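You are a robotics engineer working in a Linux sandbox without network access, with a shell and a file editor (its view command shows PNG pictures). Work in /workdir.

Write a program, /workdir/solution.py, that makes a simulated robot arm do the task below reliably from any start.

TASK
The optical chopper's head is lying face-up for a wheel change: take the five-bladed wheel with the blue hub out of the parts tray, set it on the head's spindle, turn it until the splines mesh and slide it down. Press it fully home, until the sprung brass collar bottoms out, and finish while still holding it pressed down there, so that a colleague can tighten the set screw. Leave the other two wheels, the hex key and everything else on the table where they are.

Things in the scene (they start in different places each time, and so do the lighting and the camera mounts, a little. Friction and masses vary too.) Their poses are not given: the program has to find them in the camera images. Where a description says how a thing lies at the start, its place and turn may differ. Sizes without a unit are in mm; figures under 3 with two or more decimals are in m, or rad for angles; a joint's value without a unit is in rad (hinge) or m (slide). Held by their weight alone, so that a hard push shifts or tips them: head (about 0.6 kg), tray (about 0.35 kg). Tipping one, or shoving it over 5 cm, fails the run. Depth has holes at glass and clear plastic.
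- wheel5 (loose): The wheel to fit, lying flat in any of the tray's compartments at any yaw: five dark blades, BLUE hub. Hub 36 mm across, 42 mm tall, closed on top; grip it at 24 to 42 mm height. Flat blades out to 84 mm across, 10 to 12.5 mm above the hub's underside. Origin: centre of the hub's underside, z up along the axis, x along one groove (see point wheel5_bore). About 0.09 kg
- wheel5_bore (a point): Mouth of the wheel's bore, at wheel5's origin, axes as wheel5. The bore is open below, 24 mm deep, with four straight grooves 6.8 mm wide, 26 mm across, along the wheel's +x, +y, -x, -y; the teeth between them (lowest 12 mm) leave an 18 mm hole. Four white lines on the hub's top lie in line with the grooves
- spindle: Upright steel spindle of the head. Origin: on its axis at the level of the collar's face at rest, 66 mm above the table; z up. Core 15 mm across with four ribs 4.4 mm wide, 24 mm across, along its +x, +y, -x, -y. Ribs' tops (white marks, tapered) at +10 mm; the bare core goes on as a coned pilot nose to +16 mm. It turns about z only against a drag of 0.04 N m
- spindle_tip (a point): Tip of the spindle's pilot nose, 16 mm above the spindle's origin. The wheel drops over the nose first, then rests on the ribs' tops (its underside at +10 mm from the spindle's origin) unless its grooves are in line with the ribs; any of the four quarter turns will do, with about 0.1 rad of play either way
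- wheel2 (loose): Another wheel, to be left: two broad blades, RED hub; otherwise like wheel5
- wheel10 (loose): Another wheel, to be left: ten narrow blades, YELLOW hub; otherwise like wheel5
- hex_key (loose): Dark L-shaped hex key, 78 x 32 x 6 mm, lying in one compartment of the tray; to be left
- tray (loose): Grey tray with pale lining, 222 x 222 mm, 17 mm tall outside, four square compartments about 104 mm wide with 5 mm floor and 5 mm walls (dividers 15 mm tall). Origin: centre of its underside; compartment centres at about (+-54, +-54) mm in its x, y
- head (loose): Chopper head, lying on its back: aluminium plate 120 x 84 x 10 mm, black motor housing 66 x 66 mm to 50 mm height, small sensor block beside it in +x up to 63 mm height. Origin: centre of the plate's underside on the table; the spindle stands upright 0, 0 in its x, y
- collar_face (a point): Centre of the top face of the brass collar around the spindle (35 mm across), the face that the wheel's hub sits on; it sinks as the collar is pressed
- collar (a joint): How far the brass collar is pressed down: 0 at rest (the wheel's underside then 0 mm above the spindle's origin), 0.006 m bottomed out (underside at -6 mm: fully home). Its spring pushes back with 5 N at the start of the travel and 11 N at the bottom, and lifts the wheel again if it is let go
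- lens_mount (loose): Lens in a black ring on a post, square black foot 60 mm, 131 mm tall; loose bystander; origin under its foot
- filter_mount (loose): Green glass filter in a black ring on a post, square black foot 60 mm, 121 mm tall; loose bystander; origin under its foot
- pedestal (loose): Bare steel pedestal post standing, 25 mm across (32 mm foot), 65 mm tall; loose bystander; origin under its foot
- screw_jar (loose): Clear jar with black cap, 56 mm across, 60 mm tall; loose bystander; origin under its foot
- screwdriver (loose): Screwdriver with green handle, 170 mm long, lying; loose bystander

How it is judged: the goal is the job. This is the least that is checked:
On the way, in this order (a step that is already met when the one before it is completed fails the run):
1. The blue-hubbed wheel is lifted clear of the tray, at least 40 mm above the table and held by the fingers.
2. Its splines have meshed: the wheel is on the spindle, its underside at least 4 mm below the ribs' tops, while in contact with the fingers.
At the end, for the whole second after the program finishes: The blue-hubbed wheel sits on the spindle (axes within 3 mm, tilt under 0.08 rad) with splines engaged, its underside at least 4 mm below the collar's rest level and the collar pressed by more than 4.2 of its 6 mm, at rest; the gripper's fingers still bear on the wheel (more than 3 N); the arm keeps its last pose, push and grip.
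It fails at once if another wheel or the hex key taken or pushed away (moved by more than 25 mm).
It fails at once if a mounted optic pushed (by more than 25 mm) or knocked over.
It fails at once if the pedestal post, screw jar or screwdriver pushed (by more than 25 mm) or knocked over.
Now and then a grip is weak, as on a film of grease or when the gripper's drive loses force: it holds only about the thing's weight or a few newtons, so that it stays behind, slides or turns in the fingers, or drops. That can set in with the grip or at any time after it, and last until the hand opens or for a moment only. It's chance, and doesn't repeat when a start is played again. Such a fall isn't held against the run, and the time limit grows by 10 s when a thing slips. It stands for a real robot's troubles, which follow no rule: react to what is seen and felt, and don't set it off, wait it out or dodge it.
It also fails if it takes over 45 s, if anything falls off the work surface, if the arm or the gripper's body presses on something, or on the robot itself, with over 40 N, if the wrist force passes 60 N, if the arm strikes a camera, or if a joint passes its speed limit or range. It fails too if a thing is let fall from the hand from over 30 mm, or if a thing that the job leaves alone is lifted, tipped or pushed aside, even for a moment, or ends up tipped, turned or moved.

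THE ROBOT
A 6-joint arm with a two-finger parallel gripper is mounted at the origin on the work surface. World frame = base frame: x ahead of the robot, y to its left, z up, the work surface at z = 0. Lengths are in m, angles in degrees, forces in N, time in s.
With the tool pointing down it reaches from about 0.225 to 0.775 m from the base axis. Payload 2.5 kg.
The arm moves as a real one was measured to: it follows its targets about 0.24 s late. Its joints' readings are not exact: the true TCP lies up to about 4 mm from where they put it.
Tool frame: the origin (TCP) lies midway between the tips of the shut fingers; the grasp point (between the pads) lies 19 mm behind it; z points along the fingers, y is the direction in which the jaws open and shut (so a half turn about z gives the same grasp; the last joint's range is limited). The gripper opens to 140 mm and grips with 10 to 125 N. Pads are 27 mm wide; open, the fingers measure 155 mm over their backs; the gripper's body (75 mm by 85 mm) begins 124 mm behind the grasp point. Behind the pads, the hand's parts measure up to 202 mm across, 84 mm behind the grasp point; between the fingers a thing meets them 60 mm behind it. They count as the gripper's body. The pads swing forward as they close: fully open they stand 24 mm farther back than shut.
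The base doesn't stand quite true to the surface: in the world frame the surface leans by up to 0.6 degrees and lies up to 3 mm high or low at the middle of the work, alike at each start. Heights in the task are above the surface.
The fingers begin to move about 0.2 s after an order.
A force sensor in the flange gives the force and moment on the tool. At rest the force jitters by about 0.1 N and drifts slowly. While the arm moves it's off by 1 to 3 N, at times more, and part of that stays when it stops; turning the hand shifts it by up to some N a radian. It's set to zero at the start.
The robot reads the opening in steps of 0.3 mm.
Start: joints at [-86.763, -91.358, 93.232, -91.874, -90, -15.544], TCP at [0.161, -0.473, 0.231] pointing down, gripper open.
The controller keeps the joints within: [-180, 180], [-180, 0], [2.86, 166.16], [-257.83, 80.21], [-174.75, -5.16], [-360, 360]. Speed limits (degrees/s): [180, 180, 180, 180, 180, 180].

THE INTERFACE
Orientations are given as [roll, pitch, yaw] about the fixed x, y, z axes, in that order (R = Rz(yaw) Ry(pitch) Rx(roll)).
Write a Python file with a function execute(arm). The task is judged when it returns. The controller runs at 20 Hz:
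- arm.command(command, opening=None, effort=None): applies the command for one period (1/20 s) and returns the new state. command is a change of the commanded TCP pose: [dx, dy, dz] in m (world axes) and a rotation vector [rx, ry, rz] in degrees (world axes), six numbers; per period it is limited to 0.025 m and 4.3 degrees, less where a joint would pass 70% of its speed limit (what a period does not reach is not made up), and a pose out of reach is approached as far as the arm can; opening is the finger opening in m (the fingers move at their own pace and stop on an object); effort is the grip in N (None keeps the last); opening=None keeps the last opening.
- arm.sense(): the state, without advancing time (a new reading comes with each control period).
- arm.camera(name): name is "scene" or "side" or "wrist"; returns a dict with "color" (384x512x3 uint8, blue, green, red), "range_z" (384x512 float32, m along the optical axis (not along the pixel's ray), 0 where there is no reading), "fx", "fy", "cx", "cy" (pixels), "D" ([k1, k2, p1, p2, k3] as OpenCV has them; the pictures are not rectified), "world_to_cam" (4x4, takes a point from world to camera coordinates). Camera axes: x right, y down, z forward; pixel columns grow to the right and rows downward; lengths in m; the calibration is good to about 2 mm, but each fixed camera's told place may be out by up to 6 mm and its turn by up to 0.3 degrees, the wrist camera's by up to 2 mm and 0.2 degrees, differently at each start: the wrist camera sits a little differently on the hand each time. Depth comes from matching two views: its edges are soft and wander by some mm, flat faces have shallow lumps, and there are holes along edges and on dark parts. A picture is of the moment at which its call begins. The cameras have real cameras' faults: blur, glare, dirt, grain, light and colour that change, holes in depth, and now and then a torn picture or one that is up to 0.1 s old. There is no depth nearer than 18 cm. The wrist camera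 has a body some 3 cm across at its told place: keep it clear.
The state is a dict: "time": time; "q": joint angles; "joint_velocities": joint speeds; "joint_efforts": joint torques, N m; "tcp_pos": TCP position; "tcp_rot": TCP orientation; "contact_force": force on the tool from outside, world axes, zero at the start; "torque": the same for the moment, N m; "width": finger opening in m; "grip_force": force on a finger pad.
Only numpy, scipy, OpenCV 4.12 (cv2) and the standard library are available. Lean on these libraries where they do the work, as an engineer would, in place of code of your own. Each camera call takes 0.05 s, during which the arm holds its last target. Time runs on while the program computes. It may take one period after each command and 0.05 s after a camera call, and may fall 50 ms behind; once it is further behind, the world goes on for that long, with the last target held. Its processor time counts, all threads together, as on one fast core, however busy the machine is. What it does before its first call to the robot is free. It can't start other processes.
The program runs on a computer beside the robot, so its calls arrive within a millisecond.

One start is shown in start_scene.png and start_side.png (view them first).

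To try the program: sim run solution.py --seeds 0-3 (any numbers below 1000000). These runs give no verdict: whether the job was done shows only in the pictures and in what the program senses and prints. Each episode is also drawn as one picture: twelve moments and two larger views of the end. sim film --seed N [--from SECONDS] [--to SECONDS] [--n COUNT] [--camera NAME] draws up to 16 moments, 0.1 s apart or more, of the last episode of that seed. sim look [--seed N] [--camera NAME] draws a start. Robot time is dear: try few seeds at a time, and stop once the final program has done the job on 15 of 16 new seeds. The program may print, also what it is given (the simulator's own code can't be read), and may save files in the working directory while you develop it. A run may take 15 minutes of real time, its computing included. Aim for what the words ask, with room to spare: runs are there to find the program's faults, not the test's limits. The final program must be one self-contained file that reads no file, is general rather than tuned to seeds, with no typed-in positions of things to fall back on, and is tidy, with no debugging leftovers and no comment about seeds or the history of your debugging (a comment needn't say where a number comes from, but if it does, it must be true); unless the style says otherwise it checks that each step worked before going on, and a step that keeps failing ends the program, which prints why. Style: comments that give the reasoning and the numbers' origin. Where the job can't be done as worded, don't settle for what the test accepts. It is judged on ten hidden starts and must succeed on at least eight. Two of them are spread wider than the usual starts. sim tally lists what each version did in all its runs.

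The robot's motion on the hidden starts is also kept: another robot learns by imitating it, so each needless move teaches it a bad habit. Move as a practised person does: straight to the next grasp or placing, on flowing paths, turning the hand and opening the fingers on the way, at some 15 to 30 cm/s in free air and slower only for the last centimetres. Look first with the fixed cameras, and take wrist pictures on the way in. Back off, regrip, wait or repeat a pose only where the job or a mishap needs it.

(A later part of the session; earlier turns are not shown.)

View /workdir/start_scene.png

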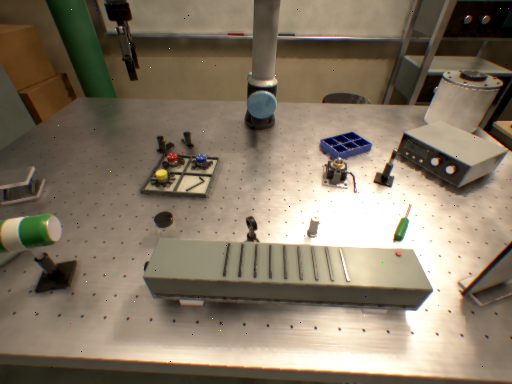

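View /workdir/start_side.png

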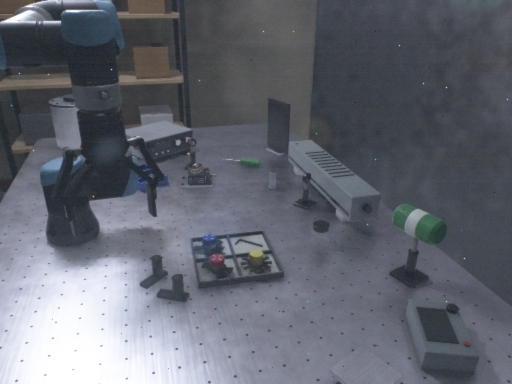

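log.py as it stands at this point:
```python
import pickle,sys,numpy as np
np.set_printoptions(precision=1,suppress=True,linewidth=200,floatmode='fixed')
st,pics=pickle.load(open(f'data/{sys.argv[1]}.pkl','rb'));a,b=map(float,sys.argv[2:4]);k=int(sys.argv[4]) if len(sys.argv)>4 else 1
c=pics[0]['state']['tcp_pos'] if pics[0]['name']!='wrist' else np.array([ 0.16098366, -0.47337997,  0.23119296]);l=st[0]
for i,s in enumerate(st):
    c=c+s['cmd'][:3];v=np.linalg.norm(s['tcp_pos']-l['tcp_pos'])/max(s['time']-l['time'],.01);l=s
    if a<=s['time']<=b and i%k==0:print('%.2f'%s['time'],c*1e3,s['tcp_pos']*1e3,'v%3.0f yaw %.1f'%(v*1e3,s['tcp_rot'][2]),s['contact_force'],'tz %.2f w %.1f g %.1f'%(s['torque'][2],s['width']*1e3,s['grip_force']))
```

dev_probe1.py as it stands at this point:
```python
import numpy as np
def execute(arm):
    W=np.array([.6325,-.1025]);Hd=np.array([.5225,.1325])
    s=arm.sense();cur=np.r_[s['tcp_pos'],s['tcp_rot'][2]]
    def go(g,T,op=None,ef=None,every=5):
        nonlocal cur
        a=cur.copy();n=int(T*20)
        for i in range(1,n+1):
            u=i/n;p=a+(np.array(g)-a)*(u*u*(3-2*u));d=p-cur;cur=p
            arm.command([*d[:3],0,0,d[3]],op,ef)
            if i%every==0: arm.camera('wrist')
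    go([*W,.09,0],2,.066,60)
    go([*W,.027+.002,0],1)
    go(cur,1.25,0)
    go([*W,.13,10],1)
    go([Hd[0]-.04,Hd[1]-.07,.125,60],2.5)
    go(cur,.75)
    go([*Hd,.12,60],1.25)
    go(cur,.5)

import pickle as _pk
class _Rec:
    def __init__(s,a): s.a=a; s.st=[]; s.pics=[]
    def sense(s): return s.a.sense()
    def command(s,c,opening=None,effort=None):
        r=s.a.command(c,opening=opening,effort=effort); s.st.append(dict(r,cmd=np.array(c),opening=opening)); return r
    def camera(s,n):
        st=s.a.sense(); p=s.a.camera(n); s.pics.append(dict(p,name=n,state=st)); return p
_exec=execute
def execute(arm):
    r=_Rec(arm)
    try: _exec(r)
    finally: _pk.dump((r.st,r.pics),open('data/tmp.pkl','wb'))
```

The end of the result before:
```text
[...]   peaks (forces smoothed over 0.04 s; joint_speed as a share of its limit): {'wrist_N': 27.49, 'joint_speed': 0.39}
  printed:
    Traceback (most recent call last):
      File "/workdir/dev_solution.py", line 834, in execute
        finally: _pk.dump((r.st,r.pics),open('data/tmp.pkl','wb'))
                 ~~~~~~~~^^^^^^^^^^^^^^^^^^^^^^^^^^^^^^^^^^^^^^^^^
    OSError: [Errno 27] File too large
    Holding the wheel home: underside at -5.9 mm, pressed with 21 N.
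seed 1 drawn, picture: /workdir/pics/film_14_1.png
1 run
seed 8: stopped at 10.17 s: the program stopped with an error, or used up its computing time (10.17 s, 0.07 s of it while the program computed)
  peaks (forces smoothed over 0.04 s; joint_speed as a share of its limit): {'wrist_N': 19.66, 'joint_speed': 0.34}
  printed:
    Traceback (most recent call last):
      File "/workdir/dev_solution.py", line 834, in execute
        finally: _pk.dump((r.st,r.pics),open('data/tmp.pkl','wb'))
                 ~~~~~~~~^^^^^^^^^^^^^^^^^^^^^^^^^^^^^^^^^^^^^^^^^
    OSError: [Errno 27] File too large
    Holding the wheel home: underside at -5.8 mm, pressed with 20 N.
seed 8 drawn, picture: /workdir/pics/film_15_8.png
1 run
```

```bash
cd /workdir; rm data/a_*; python3 - <<'E'
s=open('rec.txt').read()
s=s.replace("    finally: _pk.dump((r.st,r.pics),open('data/tmp.pkl','wb'))","""    finally:
        for i,p in enumerate([r.st]+r.pics):
            with open('data/tmp/%03d'%i,'wb') as f:_pk.dump(p,f)""")
open('rec.txt','w').write(s)
E
cat > run.sh <<'E'
#!/bin/bash
p=$1; tag=$2; shift 2
cat $p rec.txt > dev_$p
for s in "$@"; do rm -rf data/tmp; mkdir data/tmp; sim run dev_$p --seeds $s | grep -v '^1 run'
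python3 -c "
import pickle,glob
L=[pickle.load(open(f,'rb')) for f in sorted(glob.glob('data/tmp/*'))];pickle.dump((L[0],L[1:]),open('data/${tag}_$s.pkl','wb'))"; done
E
df -h . | tail -1; wc solution.py; ./run.sh solution.py a 1; python3 log.py a_1 0 20
```

View /workdir/pics/film_14_1.png

```text
/dev/vda        252G  2.0G   80G   3% /
  820  4368 36855 solution.py
seed 1: ran (14.37 s, 0.07 s of it while the program computed)
  peaks (forces smoothed over 0.04 s; joint_speed as a share of its limit): {'wrist_N': 22.1, 'joint_speed': 0.39}
  printed:
    Holding the wheel home: underside at -5.8 mm, pressed with 16 N.
seed 1 drawn, picture: /workdir/pics/film_16_1.png
0.23 [ 164.9 -470.2  229.8] [ 161.0 -473.4  231.2] v  0 yaw -71.2 [-0.1 -0.1 -0.1] tz -0.00 w 139.9 g 0.0
0.28 [ 168.8 -466.9  228.4] [ 161.2 -473.2  231.1] v  6 yaw -71.1 [-0.2  0.1 -0.1] tz -0.00 w 139.9 g 0.0
0.38 [ 180.5 -457.3  224.2] [ 163.5 -471.3  230.3] v 31 yaw -70.0 [-0.3  0.2 -0.7] tz 0.01 w 139.9 g 0.0
0.42 [ 188.3 -450.8  221.4] [ 165.6 -469.6  229.5] v 55 yaw -69.1 [-0.9  0.0  0.4] tz -0.01 w 130.0 g 0.0
0.47 [ 197.9 -442.8  217.9] [ 169.2 -466.8  228.2] v 96 yaw -67.7 [-0.2  0.3  0.3] tz -0.01 w 117.6 g 0.0
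0.57 [ 216.3 -427.4  211.3] [ 180.1 -458.0  224.4] v145 yaw -63.2 [1.6 1.5 0.4] tz 0.01 w 92.7 g 0.0
0.62 [ 225.9 -419.4  207.8] [ 186.2 -453.1  222.2] v163 yaw -60.9 [-0.4  0.4  0.5] tz 0.02 w 80.0 g 0.0
0.68 [ 235.5 -411.3  204.3] [ 194.0 -446.9  219.5] v206 yaw -58.4 [-0.2  0.6 -0.5] tz -0.00 w 68.2 g 0.0
0.78 [ 254.0 -396.2  197.3] [ 211.5 -432.6  213.3] v234 yaw -52.4 [ 2.0  2.7 -1.5] tz 0.03 w 66.0 g 0.0
0.82 [ 263.7 -388.3  193.7] [ 219.7 -425.9  210.3] v220 yaw -49.7 [0.4 1.2 0.1] tz 0.02 w 66.0 g 0.0
0.88 [ 273.4 -380.4  190.1] [ 228.9 -418.5  207.0] v246 yaw -46.8 [0.9 2.0 0.0] tz 0.02 w 66.0 g 0.0
0.97 [ 291.8 -365.1  183.4] [ 248.0 -402.8  199.9] v257 yaw -40.5 [ 3.4  3.1 -0.3] tz 0.06 w 66.0 g 0.0
1.02 [ 301.4 -357.0  179.9] [ 256.6 -395.7  196.7] v232 yaw -37.6 [0.7 2.1 0.5] tz 0.06 w 66.0 g 0.0
1.07 [ 311.0 -349.0  176.5] [ 266.1 -388.0  193.2] v255 yaw -34.6 [1.1 3.7 0.5] tz 0.08 w 66.0 g 0.0
1.18 [ 329.5 -333.6  169.8] [ 285.5 -372.0  186.1] v261 yaw -28.3 [ 2.0  4.7 -1.2] tz 0.09 w 66.0 g 0.0
1.23 [ 339.1 -325.6  166.4] [ 294.2 -364.7  183.0] v235 yaw -25.4 [0.8 3.6 0.5] tz 0.07 w 66.0 g 0.0
1.27 [ 348.7 -317.5  162.9] [ 303.7 -356.9  179.5] v257 yaw -22.4 [2.5 4.9 0.6] tz 0.08 w 66.0 g 0.0
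1.38 [ 367.1 -302.1  156.3] [ 323.1 -340.7  172.5] v262 yaw -16.0 [3.5 5.9 0.1] tz 0.09 w 66.0 g 0.0
1.43 [ 376.7 -294.1  152.8] [ 331.7 -333.4  169.3] v236 yaw -13.2 [ 2.8  5.4 -0.2] tz 0.10 w 66.0 g 0.0
1.48 [ 386.3 -286.0  149.4] [ 341.3 -325.5  165.9] v256 yaw -10.2 [2.7 6.0 0.8] tz 0.09 w 66.0 g 0.0
1.57 [ 404.8 -270.7  142.8] [ 360.6 -309.4  159.0] v261 yaw -3.9 [ 2.5  7.3 -1.0] tz 0.12 w 66.0 g 0.0
1.62 [ 414.4 -262.6  139.4] [ 369.3 -302.0  155.8] v235 yaw -1.0 [0.6 5.9 0.0] tz 0.11 w 66.0 g 0.0
1.68 [ 424.0 -254.6  136.0] [ 378.8 -294.2  152.4] v256 yaw 2.0 [0.7 6.7 0.4] tz 0.13 w 66.0 g 0.0
1.77 [ 442.5 -239.2  129.4] [ 398.1 -278.0  145.5] v261 yaw 8.3 [ 1.6  8.1 -0.3] tz 0.14 w 66.0 g 0.0
1.82 [ 452.1 -231.2  126.0] [ 406.8 -270.7  142.4] v235 yaw 11.2 [0.8 7.3 1.4] tz 0.11 w 66.0 g 0.0
1.88 [ 461.7 -223.2  122.6] [ 416.4 -262.8  139.1] v257 yaw 14.2 [1.4 7.9 1.4] tz 0.12 w 66.0 g 0.0
1.98 [ 480.2 -207.8  116.0] [ 435.8 -246.7  132.2] v261 yaw 20.6 [1.7 9.0 0.1] tz 0.15 w 66.0 g 0.0
2.02 [ 489.8 -199.8  112.5] [ 444.5 -239.3  129.1] v236 yaw 23.5 [0.3 7.7 0.2] tz 0.15 w 66.0 g 0.0
2.08 [ 499.5 -191.7  109.1] [ 454.0 -231.5  125.8] v256 yaw 26.5 [1.0 8.5 0.1] tz 0.13 w 66.0 g 0.0
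2.17 [ 517.9 -176.4  102.4] [ 473.4 -215.3  118.9] v261 yaw 32.8 [ 2.0 10.6 -0.6] tz 0.15 w 66.0 g 0.0
2.23 [ 527.5 -168.4   98.9] [ 482.1 -207.9  115.8] v237 yaw 35.7 [0.8 9.7 0.3] tz 0.16 w 66.0 g 0.0
2.27 [ 537.1 -160.4   95.5] [ 491.7 -200.1  112.4] v257 yaw 38.7 [0.2 9.3 1.1] tz 0.13 w 66.0 g 0.0
2.38 [ 555.6 -145.1   88.7] [ 511.1 -183.9  105.5] v262 yaw 44.6 [ 0.1 11.0  0.5] tz 0.15 w 66.0 g 0.0
2.42 [ 563.6 -138.6   83.6] [ 519.8 -176.6  102.3] v237 yaw 47.3 [-1.9  8.7  0.3] tz 0.14 w 66.0 g 0.0
2.48 [ 569.8 -133.5   77.3] [ 529.3 -168.8   98.9] v255 yaw 49.9 [-1.1  9.9 -0.1] tz 0.17 w 66.0 g 0.0
2.58 [ 578.2 -126.6   63.7] [ 547.3 -153.8   90.6] v249 yaw 54.9 [-0.9 11.8 -0.6] tz 0.17 w 66.0 g 0.0
2.62 [ 581.2 -124.2   59.1] [ 554.6 -147.6   86.2] v210 yaw 57.0 [-1.9 10.8  1.7] tz 0.15 w 66.0 g 0.0
2.67 [ 583.2 -122.6   56.6] [ 561.3 -142.0   80.8] v205 yaw 59.1 [-1.0 10.5  0.8] tz 0.14 w 66.0 g 0.0
2.77 [ 584.9 -121.3   56.2] [ 571.6 -132.9   69.9] v176 yaw 62.2 [-2.4 10.7  0.1] tz 0.16 w 66.0 g 0.0
2.83 [ 584.6 -121.6   58.1] [ 575.2 -129.6   65.9] v126 yaw 63.3 [-2.0 10.3 -0.2] tz 0.15 w 66.0 g 0.0
2.88 [ 583.2 -122.9   62.2] [ 578.0 -127.2   62.9] v 95 yaw 64.1 [-2.0 11.0 -0.7] tz 0.14 w 66.0 g 0.0
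2.98 [ 577.5 -127.7   74.1] [ 581.1 -124.4   60.9] v 46 yaw 65.1 [-2.8 10.4 -0.3] tz 0.13 w 66.0 g 0.0
3.02 [ 572.7 -131.8   80.7] [ 581.5 -124.0   61.6] v 17 yaw 65.4 [-1.6 10.5 -0.7] tz 0.15 w 66.0 g 0.0
3.08 [ 567.5 -136.2   84.7] [ 580.6 -124.7   64.2] v 56 yaw 65.6 [-2.4 10.7 -1.0] tz 0.15 w 66.0 g 0.0
3.17 [ 558.5 -143.9   87.8] [ 576.4 -128.8   72.4] v101 yaw 65.8 [-2.3  9.9  0.5] tz 0.16 w 66.0 g 0.0
3.23 [ 555.1 -146.8   87.2] [ 573.6 -131.3   76.2] v107 yaw 65.9 [-1.3 11.2 -0.3] tz 0.14 w 66.0 g 0.0
3.27 [ 553.4 -148.3   85.1] [ 569.9 -134.5   79.3] v115 yaw 65.9 [-2.1 10.7 -0.0] tz 0.14 w 66.0 g 0.0
3.38 [ 553.9 -148.0   80.5] [ 562.7 -140.8   83.2] v103 yaw 66.0 [-3.0 10.1  0.1] tz 0.15 w 66.0 g 0.0
3.42 [ 556.2 -146.1   78.4] [ 560.1 -143.1   83.7] v 71 yaw 66.0 [-2.6 10.7  0.5] tz 0.13 w 66.0 g 0.0
3.48 [ 559.6 -143.3   74.2] [ 558.3 -144.6   83.3] v 48 yaw 66.0 [-2.5 10.2  0.6] tz 0.14 w 66.0 g 0.0
3.58 [ 564.5 -139.2   61.1] [ 557.6 -145.0   80.4] v 30 yaw 66.0 [-2.3 10.6 -0.0] tz 0.14 w 66.0 g 0.0
3.62 [ 565.0 -138.8   53.7] [ 558.4 -144.5   78.0] v 50 yaw 66.0 [-2.7  9.6  0.3] tz 0.12 w 66.0 g 0.0
3.67 [ 564.6 -139.1   46.9] [ 559.8 -143.5   74.0] v 88 yaw 66.0 [-3.2 10.2  0.2] tz 0.14 w 66.0 g 0.0
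3.77 [ 564.0 -139.6   35.1] [ 562.2 -141.4   63.3] v112 yaw 66.0 [-2.5 10.8 -0.6] tz 0.13 w 66.0 g 0.0
3.83 [ 563.9 -139.7   31.9] [ 563.0 -140.7   57.9] v109 yaw 66.0 [-2.2 10.4 -0.3] tz 0.15 w 66.0 g 0.0
3.88 [ 563.9 -139.7   30.2] [ 563.5 -140.4   52.2] v116 yaw 66.0 [-2.8 10.7 -0.2] tz 0.14 w 66.0 g 0.0
3.98 [ 563.9 -139.7   28.0] [ 563.7 -139.9   41.9] v103 yaw 66.0 [-3.4 10.3 -1.2] tz 0.14 w 66.0 g 0.0
4.03 [ 563.9 -139.7   27.7] [ 563.8 -139.8   38.2] v 73 yaw 66.0 [-3.8 10.3 -0.6] tz 0.16 w 66.0 g 0.0
4.08 [ 563.9 -139.7   27.5] [ 563.8 -139.8   35.2] v 60 yaw 66.0 [-2.6 11.0 -0.8] tz 0.15 w 66.0 g 0.0
4.12 [ 563.9 -139.7   27.4] [ 563.9 -139.8   33.0] v 45 yaw 66.0 [-2.5  9.8 -0.4] tz 0.15 w 66.0 g 0.0
4.17 [ 563.9 -139.7   27.3] [ 563.8 -139.7   31.2] v 35 yaw 66.0 [-2.6 10.3 -0.0] tz 0.15 w 66.0 g 0.0
4.22 [ 563.9 -139.7   27.2] [ 563.8 -139.7   30.0] v 25 yaw 66.0 [-2.5 10.0 -0.7] tz 0.14 w 56.0 g 0.0
4.28 [ 563.9 -139.7   27.2] [ 563.8 -139.7   29.1] v 18 yaw 66.0 [-2.6 10.3 -0.2] tz 0.13 w 43.6 g 0.0
4.33 [ 563.9 -139.7   27.1] [ 564.0 -139.8   28.7] v  8 yaw 66.0 [-7.1 12.5 22.7] tz 0.15 w 32.3 g 55.4
4.42 [ 561.1 -135.5   28.6] [ 564.6 -140.1   28.9] v  6 yaw 66.0 [-6.5 11.5 18.1] tz 0.15 w 32.3 g 60.2
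4.47 [ 558.3 -131.4   30.1] [ 564.5 -139.9   29.0] v  3 yaw 66.1 [-3.4  9.0 13.9] tz 0.12 w 32.3 g 60.0
4.53 [ 554.1 -125.1   32.4] [ 564.0 -139.1   29.1] v 19 yaw 66.5 [-0.7  8.6  7.8] tz 0.14 w 32.3 g 59.4
4.62 [ 543.0 -108.4   38.5] [ 560.1 -134.1   29.5] v 64 yaw 67.4 [-2.1  9.8 -1.2] tz 0.14 w 32.3 g 58.8
4.67 [536.2 -98.0  42.3] [ 557.8 -130.9   30.5] v 82 yaw 67.9 [-1.1  7.1 -1.9] tz 0.13 w 32.3 g 58.8
4.72 [529.3 -87.6  46.1] [ 554.2 -125.3   32.4] v137 yaw 68.2 [-1.9  9.1 -1.4] tz 0.12 w 32.3 g 58.9
4.83 [516.1 -67.8  53.4] [ 544.7 -110.4   37.9] v186 yaw 68.9 [-3.0 11.2 -0.9] tz 0.15 w 32.3 g 58.9
4.88 [509.2 -57.4  57.2] [ 539.8 -102.8   40.8] v191 yaw 69.1 [-1.2  9.4 -2.1] tz 0.12 w 32.3 g 58.9
4.92 [502.4 -47.1  60.9] [533.9 -93.7  44.1] v227 yaw 69.2 [-2.8  9.6 -2.0] tz 0.14 w 32.3 g 59.0
5.03 [489.2 -27.2  68.2] [521.2 -74.0  51.5] v246 yaw 69.4 [-3.3 10.9 -0.9] tz 0.12 w 32.3 g 59.0
5.08 [482.3 -16.9  72.0] [515.2 -64.9  54.8] v227 yaw 69.5 [-2.9  9.1 -1.6] tz 0.13 w 32.3 g 59.0
5.12 [475.4  -6.5  75.8] [508.6 -54.9  58.5] v252 yaw 69.5 [-2.0  9.5 -0.8] tz 0.13 w 32.3 g 59.0
5.22 [462.3  13.3  83.1] [495.1 -34.1  66.1] v259 yaw 69.6 [-3.2 12.0 -0.6] tz 0.15 w 32.3 g 59.0
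5.28 [455.4  23.7  86.9] [488.8 -24.8  69.5] v234 yaw 69.6 [-1.7  8.7 -1.8] tz 0.12 w 32.3 g 59.0
5.33 [448.5  34.1  90.7] [482.1 -14.5  73.2] v257 yaw 69.6 [-3.5  9.7 -0.9] tz 0.15 w 32.3 g 59.0
5.42 [435.4  53.9  97.9] [468.4   6.4  80.8] v262 yaw 69.6 [-3.7 10.9 -1.5] tz 0.14 w 32.3 g 59.0
5.47 [428.5  64.3 101.7] [462.1  15.8  84.2] v235 yaw 69.6 [-2.4  9.2 -1.8] tz 0.14 w 32.3 g 59.0
5.53 [421.6  74.6 105.5] [455.3  26.1  87.9] v258 yaw 69.6 [-2.2  9.8 -0.6] tz 0.13 w 32.3 g 59.0
5.62 [408.8  94.0 112.6] [441.6  47.1  95.5] v262 yaw 69.6 [-4.1 11.5 -0.6] tz 0.15 w 32.3 g 59.0
5.67 [403.4 102.1 115.6] [435.3  56.4  98.9] v235 yaw 69.6 [-2.1 10.0 -1.4] tz 0.15 w 32.3 g 59.0
5.72 [398.5 109.5 118.3] [428.6  66.5 102.5] v252 yaw 69.6 [-2.9 10.6 -1.1] tz 0.15 w 32.3 g 59.0
5.83 [392.3 128.1 124.4] [415.9  85.6 109.6] v240 yaw 69.6 [-3.7 11.2 -0.9] tz 0.14 w 32.3 g 59.0
5.88 [391.1 139.0 126.9] [410.6  93.9 112.5] v205 yaw 69.5 [-3.2  9.6 -1.4] tz 0.16 w 32.3 g 59.0
5.92 [391.8 151.4 128.2] [405.9 103.1 115.6] v216 yaw 69.1 [-4.1 10.4 -2.0] tz 0.15 w 32.3 g 59.0
6.03 [394.5 175.2 129.4] [399.2 122.9 121.3] v217 yaw 67.1 [-2.7 10.5 -0.6] tz 0.15 w 32.3 g 59.0
6.08 [395.6 185.2 129.7] [397.3 132.2 123.4] v194 yaw 65.9 [-3.0  8.6  0.1] tz 0.14 w 32.3 g 59.0
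6.12 [396.6 194.3 130.0] [396.4 142.3 125.2] v206 yaw 64.3 [-2.7 10.5 -0.9] tz 0.15 w 32.3 g 59.0
6.22 [398.4 210.7 130.5] [396.2 162.5 127.6] v204 yaw 60.3 [-2.3 11.9 -0.8] tz 0.14 w 32.3 g 59.0
6.28 [399.0 216.9 129.1] [396.4 171.4 128.4] v178 yaw 58.4 [-2.1  9.4 -1.0] tz 0.14 w 32.3 g 59.0
6.33 [399.4 220.4 128.0] [396.9 180.5 128.9] v183 yaw 56.2 [-2.2 10.1 -1.5] tz 0.14 w 32.3 g 59.0
6.42 [399.6 222.6 127.2] [398.0 196.6 128.9] v162 yaw 52.4 [-0.5 11.7 -0.9] tz 0.17 w 32.3 g 59.0
6.47 [399.5 221.2 127.7] [398.3 202.5 128.6] v119 yaw 50.9 [-0.0 10.2 -1.8] tz 0.13 w 32.3 g 59.0
6.53 [399.1 217.4 128.9] [398.6 207.1 128.2] v 91 yaw 49.6 [-0.6 10.3 -1.0] tz 0.14 w 32.3 g 59.0
6.62 [397.5 204.6 132.9] [398.7 211.6 128.1] v 45 yaw 47.8 [-0.4 10.2 -0.8] tz 0.13 w 32.3 g 59.0
6.67 [397.1 200.7 134.1] [398.6 211.5 128.4] v  6 yaw 47.2 [-0.8 11.0 -1.3] tz 0.14 w 32.3 g 59.0
6.72 [396.9 199.3 134.5] [398.3 209.4 129.2] v 45 yaw 46.8 [-0.6  9.8 -1.1] tz 0.13 w 32.3 g 59.0
6.83 [397.2 201.5 133.8] [397.6 203.4 131.4] v 65 yaw 46.3 [-1.1 10.1 -1.3] tz 0.17 w 32.3 g 59.0
6.88 [397.6 205.1 132.7] [397.3 201.1 132.3] v 50 yaw 46.1 [-0.5  9.4 -0.9] tz 0.13 w 32.3 g 59.0
6.92 [398.3 211.2 130.9] [397.2 199.8 132.7] v 27 yaw 46.1 [-0.5  9.4 -1.1] tz 0.15 w 32.3 g 59.0
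7.03 [399.2 219.2 124.0] [397.3 201.1 132.4] v 13 yaw 46.0 [-0.5  9.4 -0.8] tz 0.13 w 32.3 g 59.0
7.08 [399.5 221.3 122.4] [397.6 202.9 131.6] v 41 yaw 46.0 [-1.1  8.7 -0.2] tz 0.15 w 32.3 g 59.0
7.12 [399.5 221.4 122.5] [398.0 205.7 130.0] v 63 yaw 46.1 [-1.2  9.5 -0.0] tz 0.15 w 32.3 g 59.0
7.22 [399.1 217.9 126.4] [398.4 210.9 126.4] v 64 yaw 46.2 [-0.7  9.4 -1.6] tz 0.14 w 32.3 g 59.0
7.28 [398.6 213.9 129.7] [398.5 212.6 125.4] v 39 yaw 46.2 [-0.6  9.8 -1.7] tz 0.14 w 32.3 g 59.0
7.33 [398.3 210.8 130.5] [398.5 213.1 125.2] v 10 yaw 46.2 [-1.1 10.1 -1.3] tz 0.15 w 32.3 g 59.0
7.42 [397.8 207.0 127.5] [398.4 211.2 127.0] v 25 yaw 46.3 [-1.4  9.5 -1.0] tz 0.16 w 32.3 g 59.0
7.47 [397.9 207.4 127.4] [398.3 209.8 127.7] v 33 yaw 46.3 [-1.1 10.1 -0.5] tz 0.16 w 32.3 g 59.0
7.53 [398.2 210.1 128.2] [398.1 208.1 127.9] v 34 yaw 46.2 [-1.4  9.6 -0.8] tz 0.15 w 32.3 g 59.0
7.62 [398.7 214.4 124.7] [397.8 206.2 127.8] v 20 yaw 46.2 [-0.6  9.8 -1.3] tz 0.12 w 32.3 g 59.0
7.67 [398.7 214.5 121.3] [397.8 206.2 127.7] v  3 yaw 46.2 [-0.4  9.3 -0.7] tz 0.15 w 32.3 g 59.0
7.72 [398.4 212.0 118.0] [398.0 206.8 127.0] v 19 yaw 46.2 [-0.2  9.6 -0.3] tz 0.13 w 32.3 g 59.0
7.83 [398.4 212.2 112.1] [398.1 207.7 123.7] v 34 yaw 46.2 [-1.1 10.3 -0.4] tz 0.16 w 32.3 g 59.0
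7.88 [398.5 212.2 111.2] [398.0 207.8 121.7] v 40 yaw 46.2 [-0.4  9.8 -0.8] tz 0.15 w 32.3 g 59.0
7.92 [398.5 212.2 110.6] [398.1 207.8 119.4] v 46 yaw 46.2 [-1.1  9.2 -0.7] tz 0.13 w 32.3 g 59.0
8.03 [398.5 212.2 109.0] [398.0 207.8 115.1] v 42 yaw 46.1 [-0.7 10.0 -1.1] tz 0.14 w 32.3 g 59.0
8.07 [398.5 212.2 108.2] [398.0 207.8 113.6] v 30 yaw 46.1 [-1.1 10.4 -0.5] tz 0.15 w 32.3 g 59.0
8.12 [398.5 212.2 107.4] [398.0 207.8 112.2] v 28 yaw 46.1 [-0.3  9.8 -0.7] tz 0.14 w 32.3 g 59.0
8.22 [398.5 212.2 105.8] [398.0 207.8 109.9] v 23 yaw 46.1 [-0.8 10.0 -1.0] tz 0.15 w 32.3 g 59.0
8.28 [398.5 212.2 105.0] [398.0 207.8 109.0] v 18 yaw 46.1 [-1.4  9.6 -0.8] tz 0.13 w 32.3 g 59.0
8.32 [398.5 212.2 104.2] [398.0 207.8 108.1] v 18 yaw 46.1 [-0.8  9.7 -0.7] tz 0.16 w 32.3 g 59.0
8.43 [398.5 212.2 102.6] [398.0 207.8 106.3] v 18 yaw 46.1 [-1.2  9.6 -1.1] tz 0.15 w 32.3 g 59.0
8.47 [398.5 212.2 101.8] [398.0 207.8 105.5] v 15 yaw 46.1 [-0.9  9.8 -0.8] tz 0.16 w 32.3 g 59.0
8.53 [398.5 212.2 101.0] [398.1 207.8 104.7] v 16 yaw 46.1 [-0.8 10.4 -0.1] tz 0.15 w 32.3 g 59.0
8.62 [398.5 212.2  99.4] [398.2 208.1 103.2] v 15 yaw 46.2 [-0.7 11.9  2.7] tz 0.16 w 32.3 g 59.3
8.68 [398.5 212.2  98.6] [398.2 208.1 102.5] v 14 yaw 46.2 [-1.3 10.6  3.8] tz 0.16 w 32.3 g 59.4
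8.72 [398.5 212.2 102.5] [398.3 208.1 101.8] v 14 yaw 46.2 [-1.6 11.1  6.0] tz 0.17 w 32.3 g 59.6
8.78 [398.5 212.2 102.6] [398.3 208.1 101.3] v 10 yaw 46.2 [-0.3 12.1 -1.3] tz 0.15 w 32.3 g 59.1
8.88 [398.5 212.2 102.2] [398.0 207.9 101.1] v  4 yaw 45.9 [-1.1 10.5 -0.6] tz 0.15 w 32.3 g 59.0
8.93 [398.5 212.2 102.0] [398.0 207.9 101.4] v  6 yaw 45.5 [-1.2 10.4 -0.9] tz 0.16 w 32.3 g 59.0
8.97 [398.5 212.2 101.8] [398.0 207.9 101.6] v  3 yaw 44.8 [-1.3 10.6 -1.3] tz 0.15 w 32.3 g 59.0
9.07 [398.5 212.2 101.4] [398.0 207.9 101.6] v  1 yaw 43.0 [-0.6  9.8 -1.1] tz 0.15 w 32.3 g 59.0
9.12 [398.5 212.2 101.2] [398.0 207.9 101.6] v  1 yaw 42.0 [-1.1 10.0 -0.4] tz 0.14 w 32.3 g 59.0
9.18 [398.5 212.2 101.0] [398.0 207.9 101.5] v  2 yaw 40.9 [-0.2 10.2 -0.6] tz 0.15 w 32.3 g 59.0
9.28 [398.5 212.2 100.6] [398.0 208.0 101.2] v  3 yaw 38.6 [-0.9 11.1 -1.4] tz 0.17 w 32.3 g 59.0
9.32 [398.5 212.2 100.4] [398.0 207.9 101.0] v  3 yaw 37.8 [-0.6 10.9 -0.5] tz 0.15 w 32.3 g 59.0
9.38 [398.5 212.2 100.2] [398.0 207.9 100.8] v  4 yaw 37.6 [-0.5 10.1 -0.6] tz 0.15 w 32.3 g 59.0
9.47 [398.5 212.2  99.8] [398.0 207.9 100.4] v  4 yaw 38.3 [-0.1 10.1 -0.7] tz 0.12 w 32.3 g 59.0
9.53 [398.5 212.2  99.6] [398.0 207.9 100.3] v  4 yaw 38.9 [-0.5 10.6 -0.7] tz 0.15 w 32.3 g 59.0
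9.57 [398.5 212.2  99.4] [398.0 207.9 100.1] v  4 yaw 39.8 [-0.1 11.0 -0.1] tz 0.17 w 32.3 g 59.0
9.68 [398.5 212.2  99.0] [398.0 207.9  99.7] v  4 yaw 41.9 [ 0.1 10.5  0.2] tz 0.15 w 32.3 g 59.1
9.72 [398.5 212.2  98.8] [398.1 207.9  99.6] v  3 yaw 42.9 [-0.3 10.1  1.3] tz 0.16 w 32.3 g 59.1
9.78 [398.5 212.2  98.7] [398.1 207.9  99.4] v  3 yaw 44.1 [-1.6 10.0  2.0] tz 0.14 w 32.3 g 59.2
9.88 [398.5 212.2  98.7] [398.2 208.0  99.1] v  3 yaw 46.4 [-0.8 10.8  1.9] tz 0.13 w 32.3 g 59.2
9.93 [398.5 212.2  98.7] [398.3 208.0  99.0] v  2 yaw 47.5 [-0.8 11.1  2.2] tz 0.11 w 32.3 g 59.3
9.97 [398.5 212.2  98.7] [398.1 208.0  98.8] v  5 yaw 48.8 [-1.3 10.4 -1.3] tz 0.15 w 32.3 g 59.0
10.07 [398.5 212.2  98.3] [398.1 208.0  98.6] v  2 yaw 51.2 [-0.5 10.7 -0.0] tz 0.13 w 32.3 g 59.0
10.12 [398.5 212.2  98.1] [398.1 208.0  98.6] v  1 yaw 52.3 [-1.1 11.0  0.5] tz 0.13 w 32.3 g 59.0
10.18 [398.5 212.2  97.9] [398.1 208.0  98.5] v  2 yaw 53.5 [-0.6 11.2  0.5] tz 0.12 w 32.3 g 59.0
10.28 [398.5 212.2  97.5] [398.1 207.9  98.3] v  2 yaw 56.0 [-1.7 10.3  1.4] tz 0.10 w 32.3 g 59.2
10.32 [398.5 212.2  97.5] [398.1 207.9  98.1] v  3 yaw 57.1 [-1.4 10.1  0.4] tz 0.11 w 32.3 g 59.1
10.38 [398.5 212.2  97.3] [398.1 207.8  97.9] v  5 yaw 58.3 [-1.4 10.1 -0.1] tz 0.10 w 32.3 g 59.0
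10.47 [398.5 212.2  96.9] [398.1 207.8  97.5] v  3 yaw 60.8 [-1.4 10.5 -0.3] tz 0.11 w 32.3 g 59.0
10.53 [398.5 212.2  96.7] [398.1 207.8  97.4] v  3 yaw 61.9 [-2.3 10.2 -0.3] tz 0.11 w 32.3 g 59.0
10.57 [398.5 212.2  96.5] [398.1 207.8  97.2] v  3 yaw 63.1 [-2.1 10.2 -0.8] tz 0.10 w 32.3 g 59.1
10.68 [398.5 212.2  96.1] [398.1 207.8  96.8] v  4 yaw 65.6 [-2.7  9.8 -0.4] tz 0.10 w 32.3 g 59.1
10.72 [398.5 212.2  95.9] [398.1 207.8  96.7] v  3 yaw 66.7 [-2.2  9.8 -0.5] tz 0.09 w 32.3 g 59.1
10.78 [398.5 212.2  95.7] [398.1 207.8  96.5] v  4 yaw 67.9 [-2.9 10.3  0.1] tz 0.10 w 32.3 g 59.1
10.88 [398.5 212.2  95.3] [398.1 207.8  96.1] v  4 yaw 70.4 [-2.5 10.4 -0.2] tz 0.10 w 32.3 g 59.1
10.93 [398.5 212.2  95.1] [398.1 207.8  95.9] v  4 yaw 71.3 [-2.9 10.0 -0.7] tz 0.10 w 32.3 g 59.1
10.97 [398.5 212.2  94.9] [398.1 207.8  95.7] v  4 yaw 72.1 [-2.7 10.3  0.2] tz 0.11 w 32.3 g 59.1
11.07 [398.5 212.2  94.5] [398.1 207.8  95.3] v  4 yaw 73.0 [-2.8 10.4 -0.2] tz 0.08 w 32.3 g 59.1
11.12 [398.5 212.2  94.3] [398.1 207.8  95.1] v  4 yaw 73.2 [-2.6 10.3 -0.8] tz 0.10 w 32.3 g 59.1
11.18 [398.5 212.2  94.1] [398.1 207.8  94.9] v  4 yaw 73.4 [-2.8 10.1 -0.2] tz 0.09 w 32.3 g 59.1
11.28 [398.5 212.2  93.7] [398.1 207.8  94.5] v  4 yaw 73.6 [-3.2  9.9 -0.5] tz 0.08 w 32.3 g 59.1
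11.32 [398.5 212.2  92.9] [398.1 207.8  94.3] v  4 yaw 73.6 [-2.8  9.8 -0.4] tz 0.10 w 32.3 g 59.1
11.38 [398.5 212.2  92.1] [398.1 207.8  94.1] v  5 yaw 73.7 [-2.5 10.0 -0.2] tz 0.11 w 32.3 g 59.1
11.47 [398.5 212.2  90.5] [398.1 207.8  93.3] v  8 yaw 73.7 [-2.7  9.5 -0.4] tz 0.09 w 32.3 g 59.0
11.53 [398.5 212.2  89.7] [398.1 207.8  92.8] v  9 yaw 73.7 [-2.8  9.7 -0.3] tz 0.08 w 32.3 g 59.0
11.57 [398.5 212.2  88.9] [398.1 207.8  92.2] v 12 yaw 73.7 [-2.8  9.8 -0.4] tz 0.10 w 32.3 g 59.0
11.68 [398.5 212.2  87.3] [398.1 207.8  90.8] v 14 yaw 73.7 [-3.0  9.5 -0.7] tz 0.09 w 32.3 g 59.0
11.72 [398.5 212.2  86.5] [398.1 207.8  90.1] v 14 yaw 73.7 [-3.2  9.7 -0.5] tz 0.10 w 32.3 g 59.0
11.78 [398.5 212.2  85.7] [398.2 207.8  89.4] v 13 yaw 73.7 [-5.0  9.8  4.4] tz 0.11 w 32.3 g 59.4
11.88 [398.4 212.2  84.1] [398.2 207.8  88.0] v 15 yaw 73.7 [-5.4  9.1  6.1] tz 0.11 w 32.3 g 59.6
11.93 [398.4 212.2  83.3] [398.2 207.8  87.3] v 14 yaw 73.7 [-5.2  9.2  7.1] tz 0.10 w 32.3 g 59.6
11.97 [398.4 212.2  83.2] [398.3 207.9  86.5] v 15 yaw 73.7 [-5.5  9.0  7.9] tz 0.12 w 32.3 g 59.7
12.07 [398.3 212.2  82.9] [398.3 207.9  85.1] v 14 yaw 73.7 [-5.6  9.2  9.0] tz 0.11 w 32.3 g 59.8
12.12 [398.3 212.2  82.8] [398.3 207.9  84.6] v 10 yaw 73.8 [-5.5  9.1  9.5] tz 0.14 w 32.3 g 59.9
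12.18 [398.3 212.2  82.7] [398.3 207.9  84.2] v  8 yaw 73.8 [-6.0  9.3  9.9] tz 0.12 w 32.3 g 59.9
12.28 [398.2 212.2  82.5] [398.3 207.9  83.7] v  5 yaw 73.8 [-7.3  9.1 14.8] tz 0.13 w 32.3 g 60.4
12.32 [398.1 212.2  82.4] [398.4 207.9  83.7] v  3 yaw 73.8 [-6.9  9.2 16.5] tz 0.13 w 32.3 g 60.5
12.38 [398.1 212.1  82.4] [398.5 207.9  83.6] v  2 yaw 73.8 [-7.5  9.0 18.4] tz 0.14 w 32.3 g 60.7
12.47 [398.0 212.1  82.4] [398.6 208.0  83.6] v  1 yaw 73.8 [-8.0  9.0 21.5] tz 0.14 w 32.3 g 60.9
12.53 [397.9 212.1  82.5] [398.6 208.0  83.6] v  0 yaw 73.8 [-8.1  9.0 22.2] tz 0.15 w 32.3 g 60.9
12.57 [397.9 212.1  82.5] [398.6 208.0  83.6] v  0 yaw 73.8 [-8.1  9.1 22.6] tz 0.14 w 32.3 g 61.0
12.68 [397.8 212.1  82.6] [398.5 208.0  83.6] v  0 yaw 73.8 [-7.2  9.4 22.1] tz 0.15 w 32.3 g 60.9
12.72 [397.7 212.1  82.7] [398.5 208.0  83.6] v  0 yaw 73.8 [-7.0  9.4 21.3] tz 0.14 w 32.3 g 60.9
12.78 [397.7 212.1  82.7] [398.5 208.0  83.6] v  1 yaw 73.8 [-6.3  9.6 20.2] tz 0.15 w 32.3 g 60.8
12.88 [397.6 212.1  82.7] [398.4 207.9  83.6] v  1 yaw 73.8 [-4.9  9.9 18.1] tz 0.14 w 32.3 g 60.6
12.93 [397.6 212.1  82.7] [398.4 207.9  83.6] v  1 yaw 73.7 [-4.3  9.7 17.3] tz 0.14 w 32.3 g 60.6
12.97 [397.6 212.1  82.7] [398.4 207.9  83.6] v  0 yaw 73.7 [-3.6  9.8 16.3] tz 0.14 w 32.3 g 60.5
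13.07 [397.5 212.1  82.7] [398.4 207.9  83.6] v  0 yaw 73.7 [-3.1 10.3 15.6] tz 0.13 w 32.3 g 60.4
```

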